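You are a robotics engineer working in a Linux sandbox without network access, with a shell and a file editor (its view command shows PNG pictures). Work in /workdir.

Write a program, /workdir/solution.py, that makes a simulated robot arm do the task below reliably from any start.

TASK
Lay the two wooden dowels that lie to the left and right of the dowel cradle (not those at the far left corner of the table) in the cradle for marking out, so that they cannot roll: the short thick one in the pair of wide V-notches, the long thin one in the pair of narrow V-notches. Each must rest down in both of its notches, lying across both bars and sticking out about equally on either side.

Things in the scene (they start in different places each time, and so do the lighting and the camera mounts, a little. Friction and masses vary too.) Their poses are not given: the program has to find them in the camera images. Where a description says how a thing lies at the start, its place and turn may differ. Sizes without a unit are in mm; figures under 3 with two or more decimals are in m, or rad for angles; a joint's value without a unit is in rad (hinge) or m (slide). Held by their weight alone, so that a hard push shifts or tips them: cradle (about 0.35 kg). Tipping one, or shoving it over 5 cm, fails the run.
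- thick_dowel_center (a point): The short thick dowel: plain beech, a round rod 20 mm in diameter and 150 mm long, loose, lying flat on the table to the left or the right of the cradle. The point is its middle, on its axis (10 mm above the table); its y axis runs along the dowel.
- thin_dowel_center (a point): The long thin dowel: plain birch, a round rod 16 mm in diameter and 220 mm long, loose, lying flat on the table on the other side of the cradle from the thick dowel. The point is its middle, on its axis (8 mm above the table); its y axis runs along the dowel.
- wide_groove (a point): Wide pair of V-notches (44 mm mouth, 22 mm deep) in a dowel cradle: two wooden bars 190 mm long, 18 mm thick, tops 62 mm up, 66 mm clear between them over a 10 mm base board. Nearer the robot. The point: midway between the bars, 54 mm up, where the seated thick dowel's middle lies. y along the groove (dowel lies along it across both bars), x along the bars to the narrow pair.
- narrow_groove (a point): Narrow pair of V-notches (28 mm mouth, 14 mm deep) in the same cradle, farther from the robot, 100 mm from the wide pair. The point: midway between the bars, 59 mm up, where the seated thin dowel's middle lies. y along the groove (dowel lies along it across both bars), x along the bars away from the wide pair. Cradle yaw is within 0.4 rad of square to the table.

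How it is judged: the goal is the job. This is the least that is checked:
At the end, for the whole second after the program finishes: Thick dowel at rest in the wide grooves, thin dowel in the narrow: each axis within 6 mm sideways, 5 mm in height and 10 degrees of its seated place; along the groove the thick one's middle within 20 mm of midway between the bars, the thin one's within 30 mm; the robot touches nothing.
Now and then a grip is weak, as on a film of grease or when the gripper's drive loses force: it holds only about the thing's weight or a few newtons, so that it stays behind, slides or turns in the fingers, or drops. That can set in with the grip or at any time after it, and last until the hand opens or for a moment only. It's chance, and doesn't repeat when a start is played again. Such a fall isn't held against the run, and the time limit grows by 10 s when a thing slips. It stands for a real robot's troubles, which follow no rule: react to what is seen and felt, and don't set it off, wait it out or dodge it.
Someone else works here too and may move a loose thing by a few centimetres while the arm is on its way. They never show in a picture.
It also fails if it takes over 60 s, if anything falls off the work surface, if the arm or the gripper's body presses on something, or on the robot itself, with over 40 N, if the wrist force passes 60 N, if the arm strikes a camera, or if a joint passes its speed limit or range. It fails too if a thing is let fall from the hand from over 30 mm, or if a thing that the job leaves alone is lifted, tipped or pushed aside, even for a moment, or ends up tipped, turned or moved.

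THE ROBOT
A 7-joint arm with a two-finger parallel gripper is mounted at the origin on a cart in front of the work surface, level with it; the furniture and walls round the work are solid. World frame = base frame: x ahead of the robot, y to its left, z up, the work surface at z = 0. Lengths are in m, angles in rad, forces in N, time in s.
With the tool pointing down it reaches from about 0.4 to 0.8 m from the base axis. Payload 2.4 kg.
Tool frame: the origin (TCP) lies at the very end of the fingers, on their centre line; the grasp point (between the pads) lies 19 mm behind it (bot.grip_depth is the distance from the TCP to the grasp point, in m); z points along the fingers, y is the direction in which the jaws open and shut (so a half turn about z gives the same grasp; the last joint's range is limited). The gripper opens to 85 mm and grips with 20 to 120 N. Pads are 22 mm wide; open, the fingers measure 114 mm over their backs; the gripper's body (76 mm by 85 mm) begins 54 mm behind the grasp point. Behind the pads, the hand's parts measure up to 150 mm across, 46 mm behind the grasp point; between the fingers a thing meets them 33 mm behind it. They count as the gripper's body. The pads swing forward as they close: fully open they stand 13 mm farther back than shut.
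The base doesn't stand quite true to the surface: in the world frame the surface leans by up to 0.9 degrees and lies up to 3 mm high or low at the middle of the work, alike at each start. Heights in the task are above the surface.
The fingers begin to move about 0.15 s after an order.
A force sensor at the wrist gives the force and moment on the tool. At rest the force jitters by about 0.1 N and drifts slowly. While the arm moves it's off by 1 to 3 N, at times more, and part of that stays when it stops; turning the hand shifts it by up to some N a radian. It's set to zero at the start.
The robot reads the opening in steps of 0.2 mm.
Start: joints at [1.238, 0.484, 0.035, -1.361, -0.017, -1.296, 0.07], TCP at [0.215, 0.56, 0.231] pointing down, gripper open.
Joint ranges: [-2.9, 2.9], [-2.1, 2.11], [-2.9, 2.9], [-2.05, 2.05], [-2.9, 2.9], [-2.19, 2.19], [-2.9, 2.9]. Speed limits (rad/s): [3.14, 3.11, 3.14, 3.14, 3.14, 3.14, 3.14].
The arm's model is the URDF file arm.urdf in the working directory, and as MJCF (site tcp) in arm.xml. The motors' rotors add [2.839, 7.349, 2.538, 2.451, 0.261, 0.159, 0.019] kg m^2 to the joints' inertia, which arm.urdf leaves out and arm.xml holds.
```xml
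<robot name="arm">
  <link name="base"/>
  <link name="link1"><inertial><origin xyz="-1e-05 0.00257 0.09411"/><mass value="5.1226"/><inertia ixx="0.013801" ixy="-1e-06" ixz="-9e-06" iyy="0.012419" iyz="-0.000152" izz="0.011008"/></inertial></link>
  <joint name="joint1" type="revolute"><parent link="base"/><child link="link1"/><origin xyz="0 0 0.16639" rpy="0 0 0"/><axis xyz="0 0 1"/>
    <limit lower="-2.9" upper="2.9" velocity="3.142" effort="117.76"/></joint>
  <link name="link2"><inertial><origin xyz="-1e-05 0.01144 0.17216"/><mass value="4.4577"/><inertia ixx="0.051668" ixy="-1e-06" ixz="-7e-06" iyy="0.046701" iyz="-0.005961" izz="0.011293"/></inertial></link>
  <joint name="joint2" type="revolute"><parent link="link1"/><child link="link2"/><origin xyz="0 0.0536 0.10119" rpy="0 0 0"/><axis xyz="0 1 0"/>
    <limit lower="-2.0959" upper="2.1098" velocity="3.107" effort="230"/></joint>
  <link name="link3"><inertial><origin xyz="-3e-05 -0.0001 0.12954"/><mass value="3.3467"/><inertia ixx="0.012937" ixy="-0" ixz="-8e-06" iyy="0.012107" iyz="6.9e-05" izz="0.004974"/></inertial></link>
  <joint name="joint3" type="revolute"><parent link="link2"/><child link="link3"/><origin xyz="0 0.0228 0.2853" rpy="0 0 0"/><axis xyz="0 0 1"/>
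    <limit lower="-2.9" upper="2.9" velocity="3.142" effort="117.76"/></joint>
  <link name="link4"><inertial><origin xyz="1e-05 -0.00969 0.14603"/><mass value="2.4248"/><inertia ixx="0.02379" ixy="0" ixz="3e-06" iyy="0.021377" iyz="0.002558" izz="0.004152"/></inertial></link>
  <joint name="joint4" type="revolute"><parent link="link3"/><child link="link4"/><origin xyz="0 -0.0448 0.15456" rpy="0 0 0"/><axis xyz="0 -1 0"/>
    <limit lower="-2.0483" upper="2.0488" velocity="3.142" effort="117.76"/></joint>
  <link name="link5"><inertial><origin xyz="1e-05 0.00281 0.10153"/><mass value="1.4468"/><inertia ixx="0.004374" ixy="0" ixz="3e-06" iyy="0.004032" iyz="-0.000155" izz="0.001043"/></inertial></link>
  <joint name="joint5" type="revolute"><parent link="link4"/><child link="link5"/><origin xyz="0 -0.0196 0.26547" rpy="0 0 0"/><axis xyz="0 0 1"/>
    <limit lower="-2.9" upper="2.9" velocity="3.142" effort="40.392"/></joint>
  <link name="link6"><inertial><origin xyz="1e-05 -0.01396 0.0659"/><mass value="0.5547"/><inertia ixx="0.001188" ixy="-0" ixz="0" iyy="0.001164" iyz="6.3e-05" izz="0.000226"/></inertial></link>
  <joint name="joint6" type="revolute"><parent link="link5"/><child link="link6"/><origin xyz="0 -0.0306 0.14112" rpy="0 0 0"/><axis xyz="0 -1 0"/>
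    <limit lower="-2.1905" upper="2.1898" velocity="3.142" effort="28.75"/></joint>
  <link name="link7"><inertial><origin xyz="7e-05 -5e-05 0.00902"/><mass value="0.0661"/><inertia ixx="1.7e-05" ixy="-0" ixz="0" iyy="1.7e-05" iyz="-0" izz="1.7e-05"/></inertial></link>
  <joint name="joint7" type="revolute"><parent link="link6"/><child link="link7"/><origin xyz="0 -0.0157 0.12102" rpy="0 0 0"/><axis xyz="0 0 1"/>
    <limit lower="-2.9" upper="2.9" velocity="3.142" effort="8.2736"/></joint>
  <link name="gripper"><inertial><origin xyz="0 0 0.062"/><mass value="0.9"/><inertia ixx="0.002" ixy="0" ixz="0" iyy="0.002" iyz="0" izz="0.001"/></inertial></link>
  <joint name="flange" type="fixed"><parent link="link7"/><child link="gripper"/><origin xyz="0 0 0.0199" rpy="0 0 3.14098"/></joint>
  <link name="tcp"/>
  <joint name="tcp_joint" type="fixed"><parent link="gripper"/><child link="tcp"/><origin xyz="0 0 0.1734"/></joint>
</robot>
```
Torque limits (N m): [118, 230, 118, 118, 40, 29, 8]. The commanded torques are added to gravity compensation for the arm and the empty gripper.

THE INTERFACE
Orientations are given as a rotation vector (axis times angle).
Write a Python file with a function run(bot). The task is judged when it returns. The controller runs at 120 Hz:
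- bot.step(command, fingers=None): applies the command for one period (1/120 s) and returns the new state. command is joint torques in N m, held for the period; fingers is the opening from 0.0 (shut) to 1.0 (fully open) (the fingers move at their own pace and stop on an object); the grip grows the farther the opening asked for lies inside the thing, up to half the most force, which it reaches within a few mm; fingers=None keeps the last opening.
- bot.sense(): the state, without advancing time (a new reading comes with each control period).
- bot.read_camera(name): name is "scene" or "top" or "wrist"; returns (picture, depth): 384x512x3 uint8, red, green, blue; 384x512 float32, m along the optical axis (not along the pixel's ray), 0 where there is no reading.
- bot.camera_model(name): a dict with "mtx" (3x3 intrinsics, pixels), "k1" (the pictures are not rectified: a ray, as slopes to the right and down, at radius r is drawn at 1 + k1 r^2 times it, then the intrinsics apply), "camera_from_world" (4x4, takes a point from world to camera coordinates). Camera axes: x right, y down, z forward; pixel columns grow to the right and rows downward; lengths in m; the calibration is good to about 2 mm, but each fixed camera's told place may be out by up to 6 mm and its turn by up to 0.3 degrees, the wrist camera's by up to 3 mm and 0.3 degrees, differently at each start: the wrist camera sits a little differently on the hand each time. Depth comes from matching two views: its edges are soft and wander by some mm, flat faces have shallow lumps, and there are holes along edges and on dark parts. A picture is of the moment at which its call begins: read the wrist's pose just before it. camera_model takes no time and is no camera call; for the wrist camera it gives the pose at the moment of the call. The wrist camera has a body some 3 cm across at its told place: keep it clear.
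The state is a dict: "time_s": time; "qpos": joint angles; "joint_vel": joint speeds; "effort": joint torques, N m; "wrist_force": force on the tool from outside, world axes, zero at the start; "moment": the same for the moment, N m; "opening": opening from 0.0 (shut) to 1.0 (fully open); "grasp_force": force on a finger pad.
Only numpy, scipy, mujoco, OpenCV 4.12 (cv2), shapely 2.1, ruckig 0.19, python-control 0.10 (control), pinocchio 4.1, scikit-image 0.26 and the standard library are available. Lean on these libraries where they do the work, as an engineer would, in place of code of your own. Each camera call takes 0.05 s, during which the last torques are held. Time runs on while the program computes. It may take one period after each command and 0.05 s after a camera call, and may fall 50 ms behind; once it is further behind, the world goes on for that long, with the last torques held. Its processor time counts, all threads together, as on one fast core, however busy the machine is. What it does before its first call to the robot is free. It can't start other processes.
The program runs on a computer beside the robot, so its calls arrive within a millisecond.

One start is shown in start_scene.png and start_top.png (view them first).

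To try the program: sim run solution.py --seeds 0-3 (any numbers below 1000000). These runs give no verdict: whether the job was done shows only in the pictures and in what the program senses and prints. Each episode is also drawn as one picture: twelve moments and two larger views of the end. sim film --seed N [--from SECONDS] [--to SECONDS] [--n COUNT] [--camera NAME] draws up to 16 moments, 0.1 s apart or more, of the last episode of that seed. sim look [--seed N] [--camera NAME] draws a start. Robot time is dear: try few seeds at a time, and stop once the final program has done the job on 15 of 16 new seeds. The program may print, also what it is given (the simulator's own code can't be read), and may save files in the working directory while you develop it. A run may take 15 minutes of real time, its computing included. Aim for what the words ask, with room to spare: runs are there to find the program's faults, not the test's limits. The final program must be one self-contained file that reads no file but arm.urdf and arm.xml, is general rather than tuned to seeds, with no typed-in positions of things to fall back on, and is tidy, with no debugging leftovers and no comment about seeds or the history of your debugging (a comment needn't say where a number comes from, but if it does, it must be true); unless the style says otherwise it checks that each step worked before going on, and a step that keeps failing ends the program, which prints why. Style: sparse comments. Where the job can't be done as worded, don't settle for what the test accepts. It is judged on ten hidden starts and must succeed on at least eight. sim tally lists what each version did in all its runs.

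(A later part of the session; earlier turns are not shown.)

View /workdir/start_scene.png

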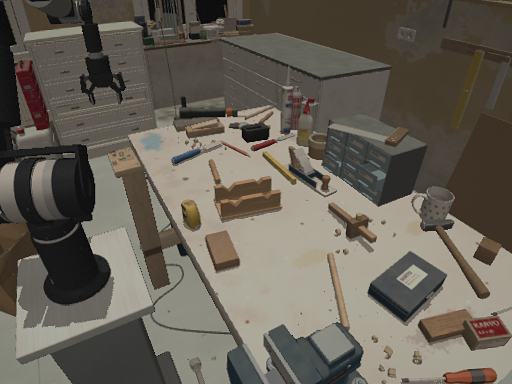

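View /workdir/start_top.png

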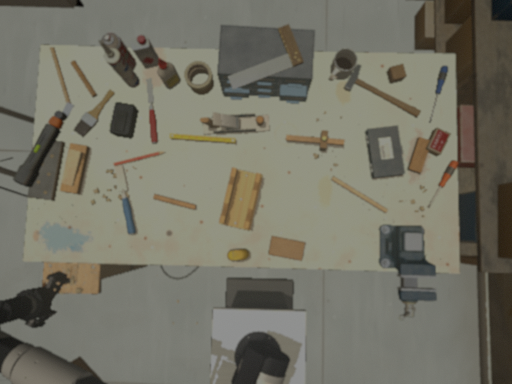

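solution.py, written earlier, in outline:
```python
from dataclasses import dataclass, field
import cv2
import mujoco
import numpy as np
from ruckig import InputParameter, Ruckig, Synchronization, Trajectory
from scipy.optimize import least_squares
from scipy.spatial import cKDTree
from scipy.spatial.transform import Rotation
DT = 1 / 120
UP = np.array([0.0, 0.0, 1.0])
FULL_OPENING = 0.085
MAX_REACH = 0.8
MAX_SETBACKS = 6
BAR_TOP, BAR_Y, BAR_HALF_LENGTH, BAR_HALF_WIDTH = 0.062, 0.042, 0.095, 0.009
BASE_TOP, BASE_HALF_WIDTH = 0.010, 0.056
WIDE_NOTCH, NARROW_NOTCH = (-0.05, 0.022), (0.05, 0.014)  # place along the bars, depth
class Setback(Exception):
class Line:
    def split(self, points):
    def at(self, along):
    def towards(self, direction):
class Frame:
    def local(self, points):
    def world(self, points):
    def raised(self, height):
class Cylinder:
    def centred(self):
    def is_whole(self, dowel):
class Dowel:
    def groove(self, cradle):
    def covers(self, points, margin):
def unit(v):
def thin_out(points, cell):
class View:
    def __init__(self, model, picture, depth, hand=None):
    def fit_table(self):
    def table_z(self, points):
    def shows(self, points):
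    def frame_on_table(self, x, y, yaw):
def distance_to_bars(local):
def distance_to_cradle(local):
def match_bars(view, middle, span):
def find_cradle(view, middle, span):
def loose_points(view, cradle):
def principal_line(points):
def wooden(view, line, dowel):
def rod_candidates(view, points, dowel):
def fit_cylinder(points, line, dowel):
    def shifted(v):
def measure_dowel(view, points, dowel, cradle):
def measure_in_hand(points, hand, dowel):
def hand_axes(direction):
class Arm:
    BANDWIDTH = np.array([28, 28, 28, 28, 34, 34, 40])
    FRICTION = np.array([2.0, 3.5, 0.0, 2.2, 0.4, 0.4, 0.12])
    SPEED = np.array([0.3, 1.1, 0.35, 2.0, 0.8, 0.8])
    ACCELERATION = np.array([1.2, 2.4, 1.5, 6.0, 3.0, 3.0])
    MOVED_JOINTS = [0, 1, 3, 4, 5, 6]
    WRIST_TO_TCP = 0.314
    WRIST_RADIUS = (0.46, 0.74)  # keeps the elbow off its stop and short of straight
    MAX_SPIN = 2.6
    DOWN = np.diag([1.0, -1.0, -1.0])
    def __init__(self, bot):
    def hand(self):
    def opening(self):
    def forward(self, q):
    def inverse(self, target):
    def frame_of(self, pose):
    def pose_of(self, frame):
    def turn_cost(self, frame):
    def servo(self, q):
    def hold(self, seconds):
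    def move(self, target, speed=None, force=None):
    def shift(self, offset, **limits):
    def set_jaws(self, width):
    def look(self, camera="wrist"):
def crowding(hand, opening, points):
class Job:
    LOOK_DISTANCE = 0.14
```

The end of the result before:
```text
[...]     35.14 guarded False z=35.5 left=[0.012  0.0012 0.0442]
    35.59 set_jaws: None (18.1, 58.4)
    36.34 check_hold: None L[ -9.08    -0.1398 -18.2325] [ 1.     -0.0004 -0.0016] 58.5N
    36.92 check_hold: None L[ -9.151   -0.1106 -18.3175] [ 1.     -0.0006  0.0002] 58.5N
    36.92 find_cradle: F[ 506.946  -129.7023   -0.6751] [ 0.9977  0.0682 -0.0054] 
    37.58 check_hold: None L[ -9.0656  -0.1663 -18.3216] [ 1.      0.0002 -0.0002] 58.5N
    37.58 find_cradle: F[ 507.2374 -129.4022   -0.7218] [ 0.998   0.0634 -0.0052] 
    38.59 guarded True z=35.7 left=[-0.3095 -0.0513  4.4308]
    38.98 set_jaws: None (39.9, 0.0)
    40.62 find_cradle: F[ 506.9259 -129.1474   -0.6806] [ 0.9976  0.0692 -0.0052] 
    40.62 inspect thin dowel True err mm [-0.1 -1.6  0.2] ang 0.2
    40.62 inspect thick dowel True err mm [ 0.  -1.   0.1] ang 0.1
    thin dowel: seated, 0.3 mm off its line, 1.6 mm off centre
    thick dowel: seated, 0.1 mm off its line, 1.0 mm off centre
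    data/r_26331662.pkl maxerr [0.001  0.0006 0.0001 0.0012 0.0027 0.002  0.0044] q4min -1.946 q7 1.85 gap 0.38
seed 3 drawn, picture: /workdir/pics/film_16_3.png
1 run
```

```bash
cd /workdir; sim run solution.py --seeds 100-107
```

```text
seed 100: ran (22.94 s, 0.38 s of it while the program computed)
  peaks (forces smoothed over 0.04 s; joint_speed as a share of its limit): {'wrist_N': 9.9, 'joint_speed': 0.62}
  printed:
    thick dowel: seated, 0.3 mm off its line, 0.3 mm off centre
    thin dowel: seated, 0.4 mm off its line, 1.0 mm off centre
seed 101: ran (21.82 s, 0.33 s of it while the program computed)
  peaks (forces smoothed over 0.04 s; joint_speed as a share of its limit): {'wrist_N': 8.13, 'joint_speed': 0.36}
  printed:
    thin dowel: seated, 0.2 mm off its line, 0.6 mm off centre
    thick dowel: seated, 0.3 mm off its line, 0.9 mm off centre
seed 102: ran (22.63 s, 0.38 s of it while the program computed)
  peaks (forces smoothed over 0.04 s; joint_speed as a share of its limit): {'wrist_N': 10.95, 'joint_speed': 0.43}; upsets: ['thick_dowel was moved 26 mm at 10.9 s']
  printed:
    thin dowel: seated, 0.3 mm off its line, 1.0 mm off centre
    thick dowel: seated, 0.2 mm off its line, 1.1 mm off centre
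seed 103: ran (21.79 s, 0.5 s of it while the program computed)
  peaks (forces smoothed over 0.04 s; joint_speed as a share of its limit): {'wrist_N': 7.67, 'joint_speed': 0.62}; upsets: ['thick_dowel was moved 18 mm at 1.5 s']
  printed:
    thick dowel: seated, 0.4 mm off its line, 1.1 mm off centre
    thin dowel: seated, 0.4 mm off its line, 1.6 mm off centre
seed 104: ran (22.24 s, 0.33 s of it while the program computed)
  peaks (forces smoothed over 0.04 s; joint_speed as a share of its limit): {'wrist_N': 7.63, 'joint_speed': 0.62}
  printed:
    thick dowel: seated, 0.2 mm off its line, 2.4 mm off centre
    thin dowel: seated, 0.3 mm off its line, 0.3 mm off centre
seed 105: ran (23.17 s, 0.47 s of it while the program computed)
  peaks (forces smoothed over 0.04 s; joint_speed as a share of its limit): {'wrist_N': 8.27, 'joint_speed': 0.62}; upsets: ['thick_dowel was moved 29 mm at 11.7 s']
  printed:
    thin dowel: seated, 0.4 mm off its line, 0.7 mm off centre
    thick dowel: seated, 0.4 mm off its line, 1.3 mm off centre
seed 106: ran (22.86 s, 0.48 s of it while the program computed)
  peaks (forces smoothed over 0.04 s; joint_speed as a share of its limit): {'wrist_N': 8.44, 'joint_speed': 0.35}
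  printed:
    thick dowel: seated, 0.3 mm off its line, 1.6 mm off centre
    thin dowel: seated, 0.3 mm off its line, 2.2 mm off centre
seed 107: ran (22.12 s, 0.47 s of it while the program computed)
  peaks (forces smoothed over 0.04 s; joint_speed as a share of its limit): {'wrist_N': 8.05, 'joint_speed': 0.57}
  printed:
    thin dowel: seated, 0.4 mm off its line, 0.3 mm off centre
    thick dowel: seated, 0.2 mm off its line, 2.9 mm off centre
seed 100 drawn, picture: /workdir/pics/film_24_100.png
seed 101 drawn, picture: /workdir/pics/film_24_101.png
seed 102 drawn, picture: /workdir/pics/film_24_102.png
seed 103 drawn, picture: /workdir/pics/film_24_103.png
seed 104 drawn, picture: /workdir/pics/film_24_104.png
seed 105 drawn, picture: /workdir/pics/film_24_105.png
seed 106 drawn, picture: /workdir/pics/film_24_106.png
seed 107 drawn, picture: /workdir/pics/film_24_107.png
8 run
```

```bash
cd /workdir; sim run solution.py --seeds 108-115; python3 -c "
import cv2,glob,numpy as np
im=[cv2.imread(sorted(glob.glob(f'pics/film_*_{s}.png'))[-1])[675:] for s in range(100,116)]
im=[cv2.resize(i,(667,250),interpolation=cv2.INTER_AREA) for i in im]+[np.zeros((250,667,3),'u1')]*2
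cv2.imwrite('m.png',np.vstack([np.hstack(im[i:i+3]) for i in range(0,18,3)]))"
```

View /workdir/m.png

```text
seed 108: ran (23.52 s, 0.32 s of it while the program computed)
  peaks (forces smoothed over 0.04 s; joint_speed as a share of its limit): {'wrist_N': 10.5, 'joint_speed': 0.5}; upsets: ['thick_dowel was moved 27 mm at 11.0 s']
  printed:
    thin dowel: seated, 0.2 mm off its line, 0.2 mm off centre
    thick dowel: seated, 0.3 mm off its line, 1.7 mm off centre
seed 109: stopped at 60.00 s: out of time (60.0 s, 0.35 s of it while the program computed)
  peaks (forces smoothed over 0.04 s; joint_speed as a share of its limit): {'wrist_N': 13.41, 'joint_speed': 0.35}
  printed:
    thin dowel: what is in view does not fit the cradle's shape
    thin dowel: what is in view does not fit the cradle's shape
    thin dowel: what is in view does not fit the cradle's shape
    thin dowel: what is in view does not fit the cradle's shape
seed 110: ran (22.64 s, 0.35 s of it while the program computed)
  peaks (forces smoothed over 0.04 s; joint_speed as a share of its limit): {'wrist_N': 10.09, 'joint_speed': 0.35}
  printed:
    thick dowel: seated, 0.2 mm off its line, 1.7 mm off centre
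    thin dowel: seated, 0.5 mm off its line, 1.0 mm off centre
seed 111: ran (23.28 s, 0.35 s of it while the program computed)
  peaks (forces smoothed over 0.04 s; joint_speed as a share of its limit): {'wrist_N': 9.53, 'joint_speed': 0.62}
  printed:
    thick dowel: seated, 0.4 mm off its line, 0.1 mm off centre
    thin dowel: seated, 0.4 mm off its line, 0.4 mm off centre
seed 112: ran (22.42 s, 0.35 s of it while the program computed)
  peaks (forces smoothed over 0.04 s; joint_speed as a share of its limit): {'wrist_N': 7.99, 'joint_speed': 0.35}
  printed:
    thick dowel: seated, 0.5 mm off its line, 0.7 mm off centre
    thin dowel: seated, 0.4 mm off its line, 0.0 mm off centre
seed 113: ran (22.12 s, 0.32 s of it while the program computed)
  peaks (forces smoothed over 0.04 s; joint_speed as a share of its limit): {'wrist_N': 8.05, 'joint_speed': 0.52}
  printed:
    thin dowel: seated, 0.2 mm off its line, 1.6 mm off centre
    thick dowel: seated, 0.2 mm off its line, 3.5 mm off centre
seed 114: ran (22.34 s, 0.53 s of it while the program computed)
  peaks (forces smoothed over 0.04 s; joint_speed as a share of its limit): {'wrist_N': 8.39, 'joint_speed': 0.62}
  printed:
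    thick dowel: seated, 0.5 mm off its line, 1.6 mm off centre
    thin dowel: seated, 0.4 mm off its line, 0.6 mm off centre
seed 115: ran (22.03 s, 0.43 s of it while the program computed)
  peaks (forces smoothed over 0.04 s; joint_speed as a share of its limit): {'wrist_N': 9.72, 'joint_speed': 0.63}
  printed:
    thin dowel: seated, 0.5 mm off its line, 0.1 mm off centre
    thick dowel: seated, 0.4 mm off its line, 1.9 mm off centre
seed 108 drawn, picture: /workdir/pics/film_32_108.png
seed 109 drawn, picture: /workdir/pics/film_32_109.png
seed 110 drawn, picture: /workdir/pics/film_32_110.png
seed 111 drawn, picture: /workdir/pics/film_32_111.png
seed 112 drawn, picture: /workdir/pics/film_32_112.png
seed 113 drawn, picture: /workdir/pics/film_32_113.png
seed 114 drawn, picture: /workdir/pics/film_32_114.png
seed 115 drawn, picture: /workdir/pics/film_32_115.png
8 run
```

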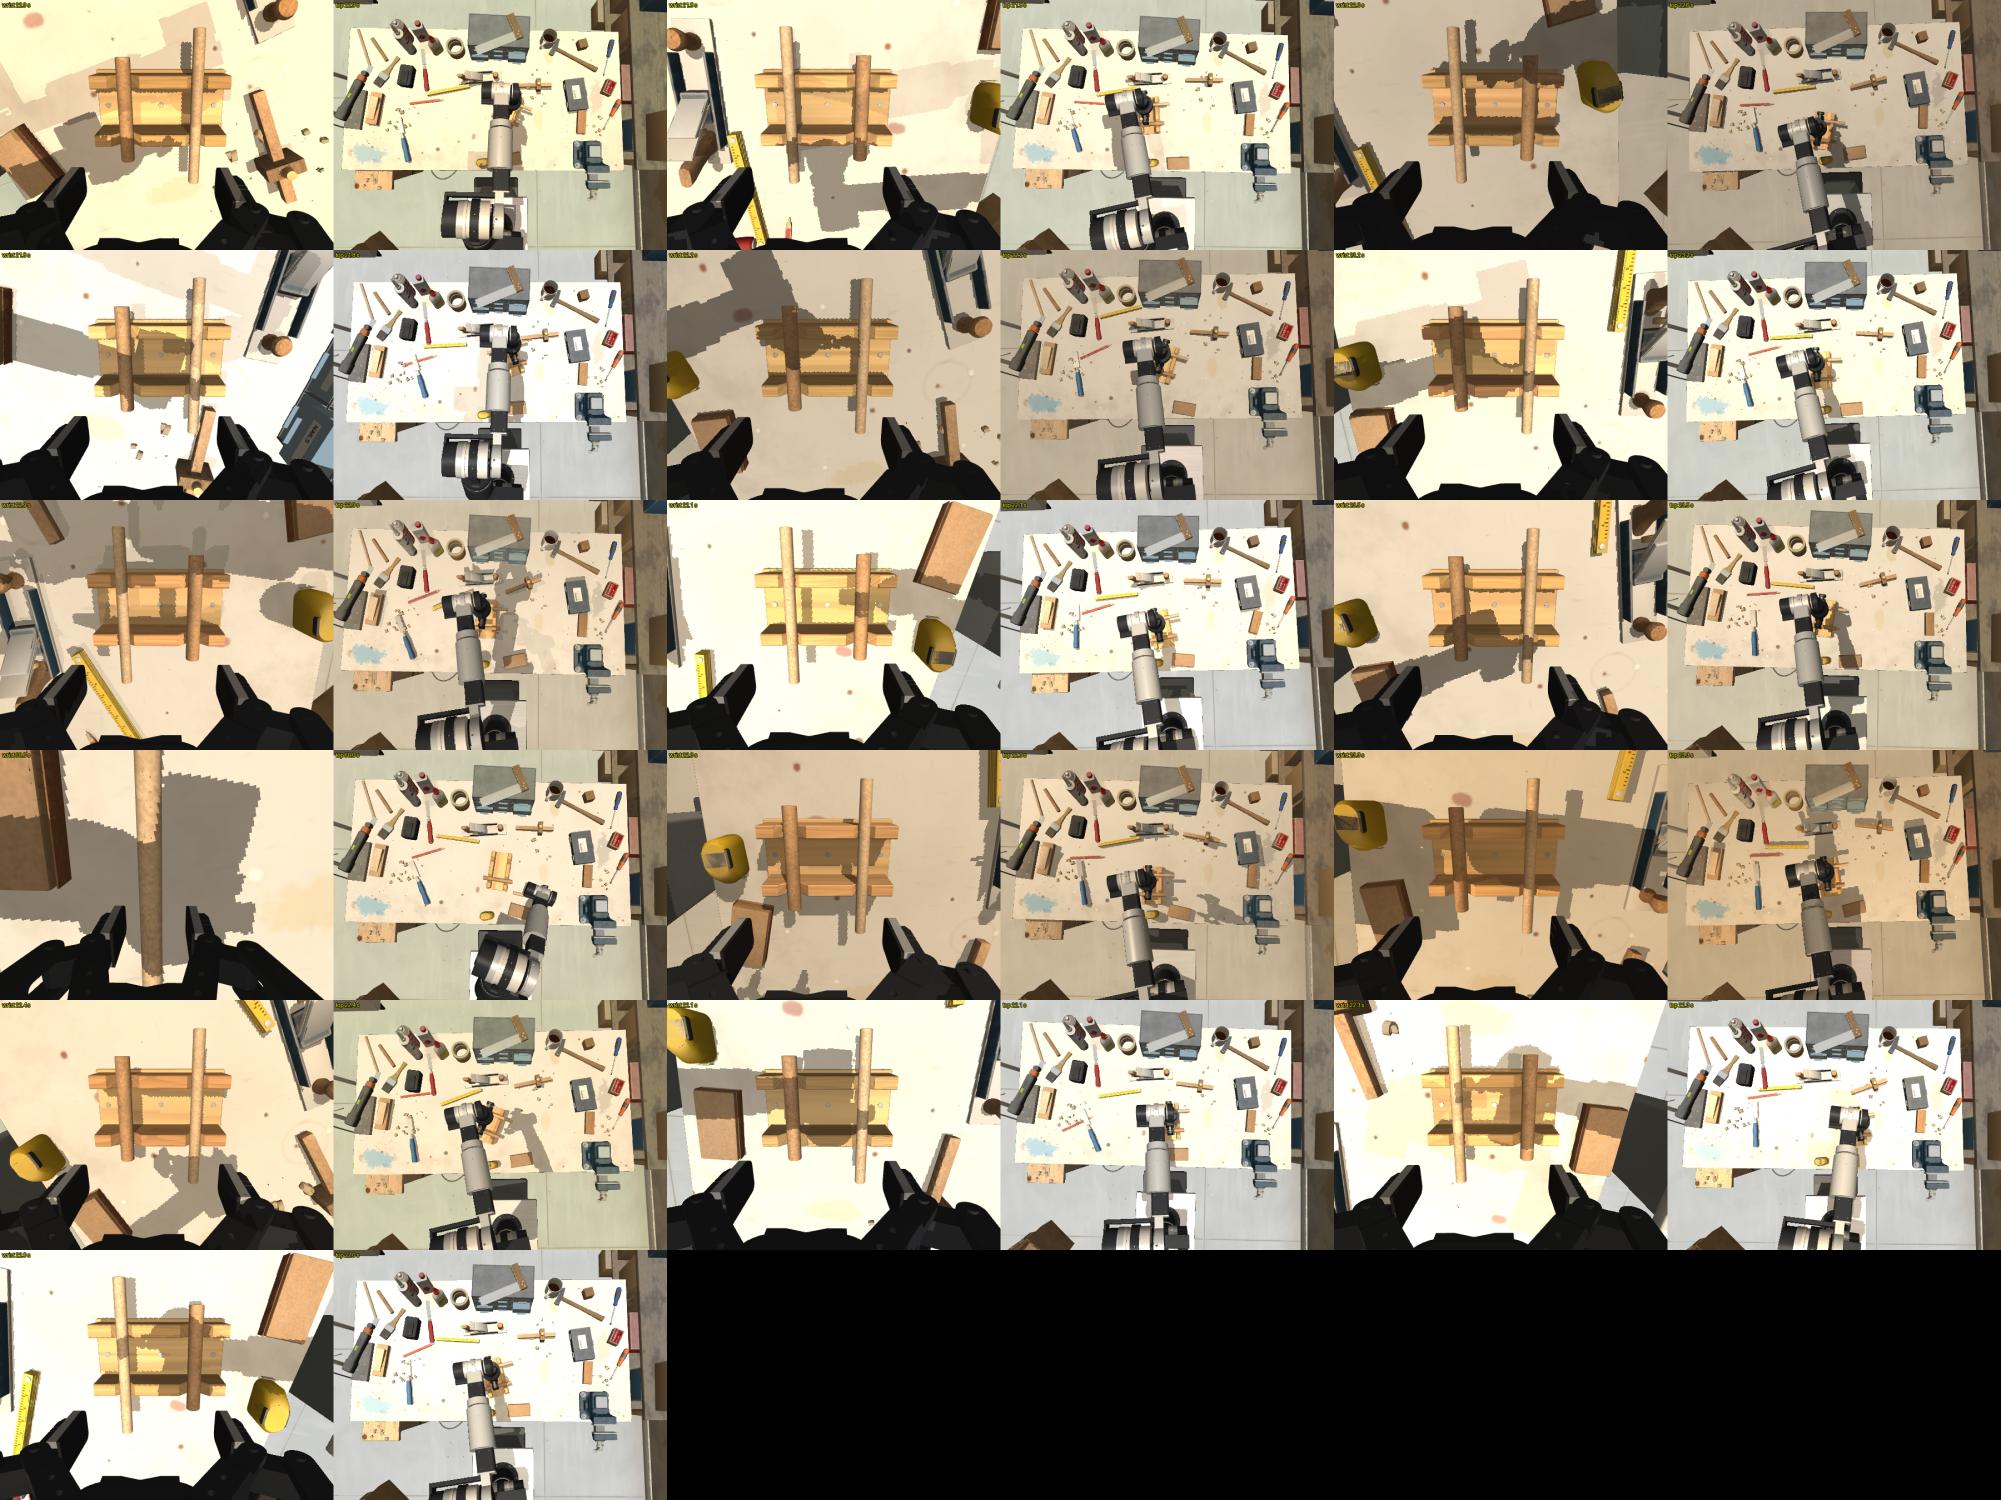

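```bash
cd /workdir; sim film --seed 109 --from 16.5 --to 21 --n 12 --camera wrist; cat > v7.py <<'E'
import pickle,glob,numpy as np
import solution as S
from solution import *
ls=S.least_squares;last=[0]
def spy(*a,**k):
    r=ls(*a,**k);last[0]=r;return r
S.least_squares=spy
out=[]
for f in sorted(glob.glob('data/r_*')):
    R,L=pickle.load(open(f,'rb'));c=find_cradle(View(*R[0][1:4]),(.58,0),.28)
    for t,m,p,d,h in R:
        if h is None or np.linalg.norm(h[0][:2]-c.origin[:2])>.07: continue
        v=View(m,p,d,Frame(*h));g=match_bars(v,c.origin,.06);l0=None
        try: c=find_cradle(v,c.origin,.06);ok=1
        except Setback: ok=0
        r=last[0];out.append((round(np.median(abs(r.fun))*1e3,2),ok,f[-7:-4],round(t,1),round(h[0][2],3),len(r.fun),r.nfev,np.round((g-r.x)*[1e3,1e3,1],2).tolist()))
print(len(out))
for o in sorted(out)[-5:]: print(o)
for o in sorted(out,key=lambda o:-np.hypot(*o[-1][:2]))[:6]: print(o)
E
python3 v7.py; sim tally solution.py
```

View /workdir/pics/film_32_109.png

```text
picture: /workdir/pics/part_1_109.png
92
(np.float64(0.67), 1, '259', 20.3, np.float64(0.216), 1066, 7, [0.68, 0.52, 0.03])
(np.float64(0.68), 1, '662', 32.3, np.float64(0.195), 993, 5, [0.26, -0.22, -0.01])
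(np.float64(0.69), 1, '060', 20.8, np.float64(0.219), 1001, 9, [-0.1, -0.77, -0.02])
(np.float64(0.7), 1, '085', 18.2, np.float64(0.194), 1136, 9, [3.96, -3.78, 0.02])
(np.float64(0.73), 1, '085', 17.5, np.float64(0.215), 1070, 10, [-3.66, -0.42, 0.02])
(np.float64(0.43), 1, '415', 7.7, np.float64(0.076), 845, 13, [15.98, -4.14, -0.03])
(np.float64(0.41), 1, '125', 31.6, np.float64(0.075), 899, 11, [12.12, -3.97, -0.02])
(np.float64(0.41), 1, '818', 9.2, np.float64(0.077), 805, 9, [-11.95, -4.12, 0.02])
(np.float64(0.44), 1, '282', 14.0, np.float64(0.075), 1105, 11, [8.49, -3.63, 0.02])
(np.float64(0.42), 1, '259', 7.5, np.float64(0.075), 1138, 11, [8.21, -3.87, 0.03])
(np.float64(0.52), 1, '085', 23.4, np.float64(0.06), 999, 10, [7.83, -3.76, 0.02])
version 1, cap0.py: 4 runs, on seeds 1-4; peak wrist force 0 N, highest fall 0 mm, largest shift of a thing to be left alone 0 mm
version 2, cap1.py: 1 runs, on seeds 4; peak wrist force 9 N, highest fall 0 mm, largest shift of a thing to be left alone 0 mm
version 3, dev.py: 1 runs, on seeds 4; peak wrist force 10 N, highest fall 0 mm, largest shift of a thing to be left alone 0 mm
version 4, dev.py: 4 runs, on seeds 6-9; peak wrist force 11 N, highest fall 0 mm, largest shift of a thing to be left alone 0 mm
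version 5, devf.py: 2 runs, on seeds 10-11; peak wrist force 15 N, highest fall 50 mm, largest shift of a thing to be left alone 0 mm
version 6, devf.py: 3 runs, on seeds 12-14; peak wrist force 25 N, highest fall 85 mm, largest shift of a thing to be left alone 0 mm
version 7, devf.py: 1 runs, on seeds 3; peak wrist force 10 N, highest fall 0 mm, largest shift of a thing to be left alone 0 mm
version 8, solution.py as it stands: 16 runs, on seeds 100-115; peak wrist force 13 N, highest fall 0 mm, largest shift of a thing to be left alone 0 mm
```

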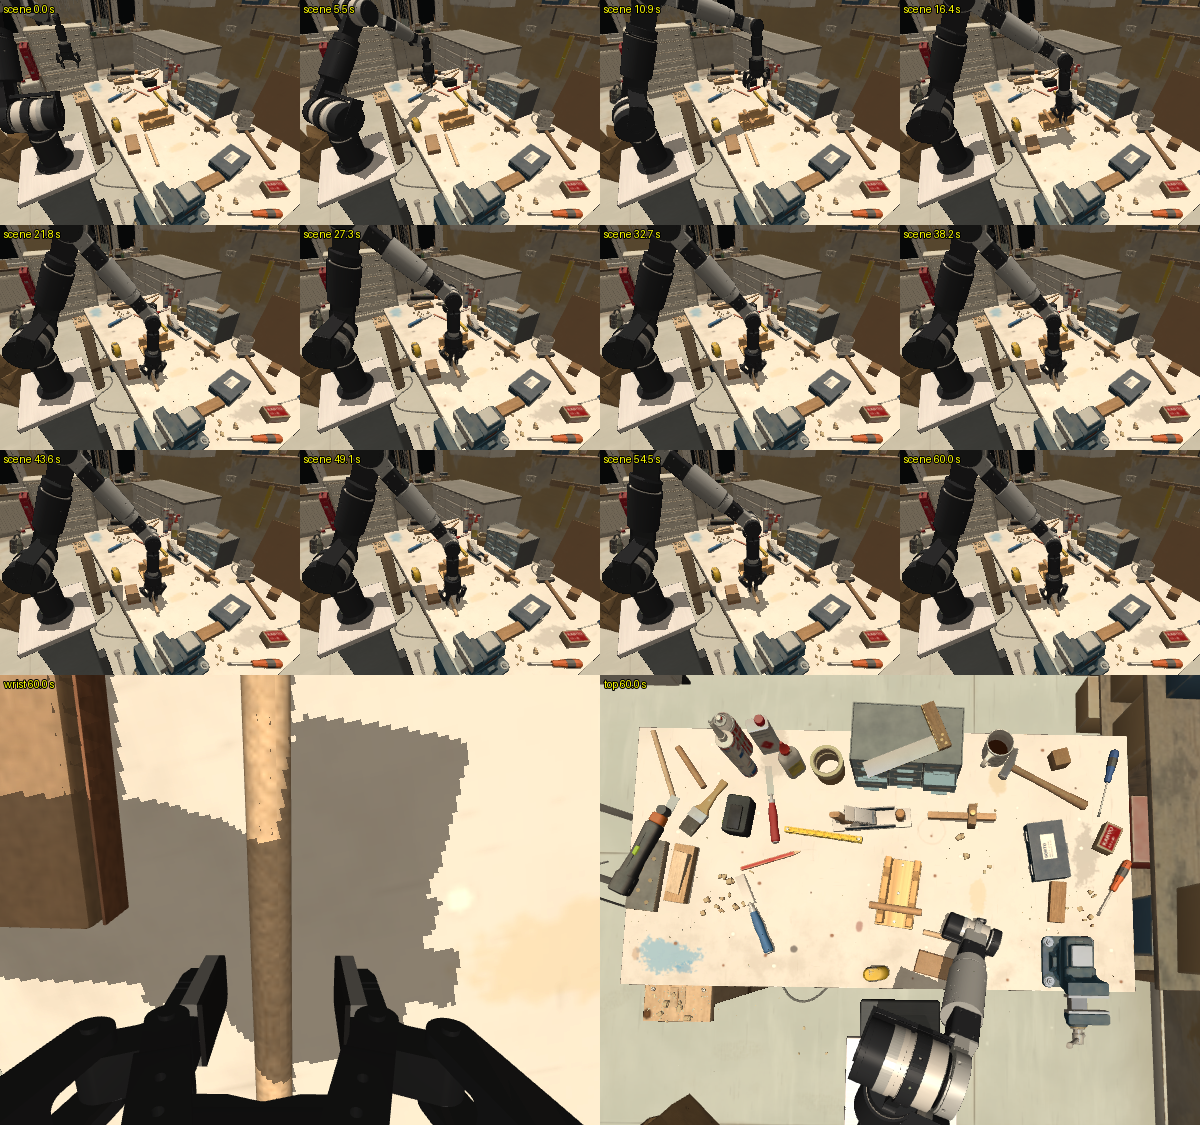

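View /workdir/pics/part_1_109.png

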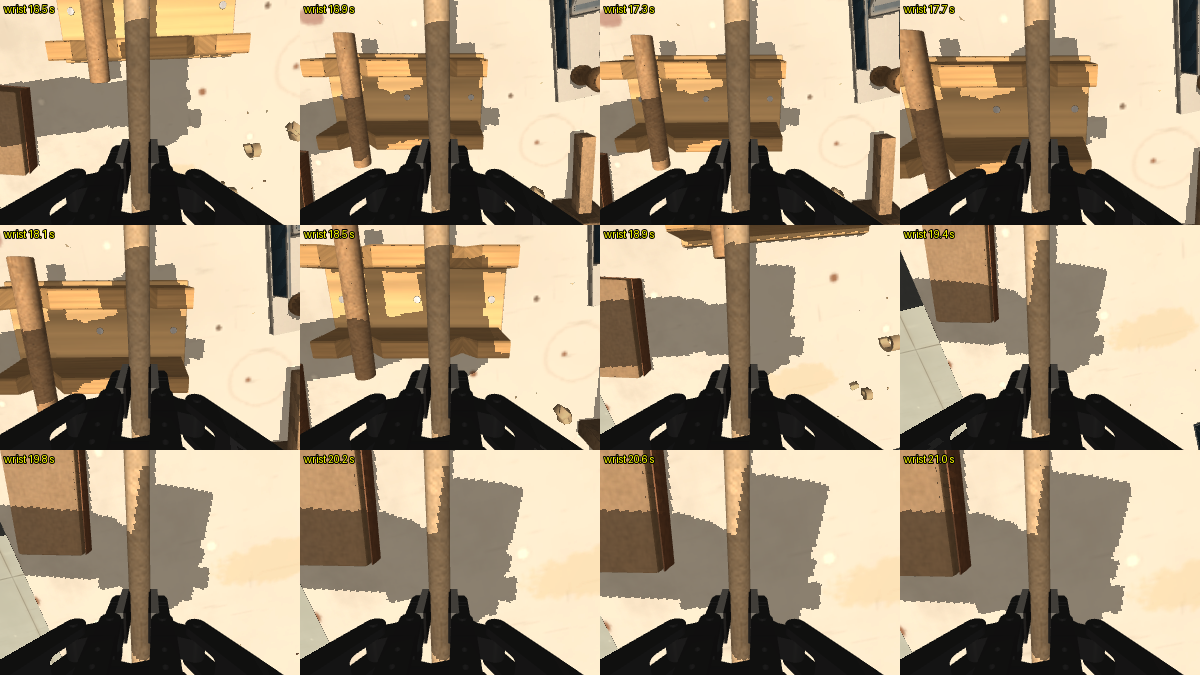

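```bash
cd /workdir; rm -rf cap*.py part_arm.py v[0-9].py off*.py tmp_s.py dev*.py hooks.py fault*.py stats*.txt m.png data __pycache__; grep -n "#\|open(\|import " solution.py; wc -l solution.py; sim tally solution.py | tail -1; ls
```

```text
6:from dataclasses import dataclass, field
8:import cv2
9:import mujoco
10:import numpy as np
11:from ruckig import InputParameter, Ruckig, Synchronization, Trajectory
12:from scipy.optimize import least_squares
13:from scipy.spatial import cKDTree
14:from scipy.spatial.transform import Rotation
24:WIDE_NOTCH, NARROW_NOTCH = (-0.05, 0.022), (0.05, 0.014)  # place along the bars, depth
110:# ---------------------------------------------------------------- perception
329:# -------------------------------------------------------------------- motion
346:    WRIST_RADIUS = (0.46, 0.74)  # keeps the elbow off its stop and short of straight
470:# ---------------------------------------------------------------------- task
486:    END_SEEN_HOVERING, END_SEEN_HOLDING = 0.108, 0.09  # how far along tool x a dowel's end is still in view
612:            arm.shift(-0.004 * down)  # the pads swing forward as they close
779 solution.py
version 8, solution.py as it stands: 16 runs, on seeds 100-115; peak wrist force 13 N, highest fall 0 mm, largest shift of a thing to be left alone 0 mm
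arm.urdf
arm.xml
pics
solution.py
start_scene.png
start_top.png
```

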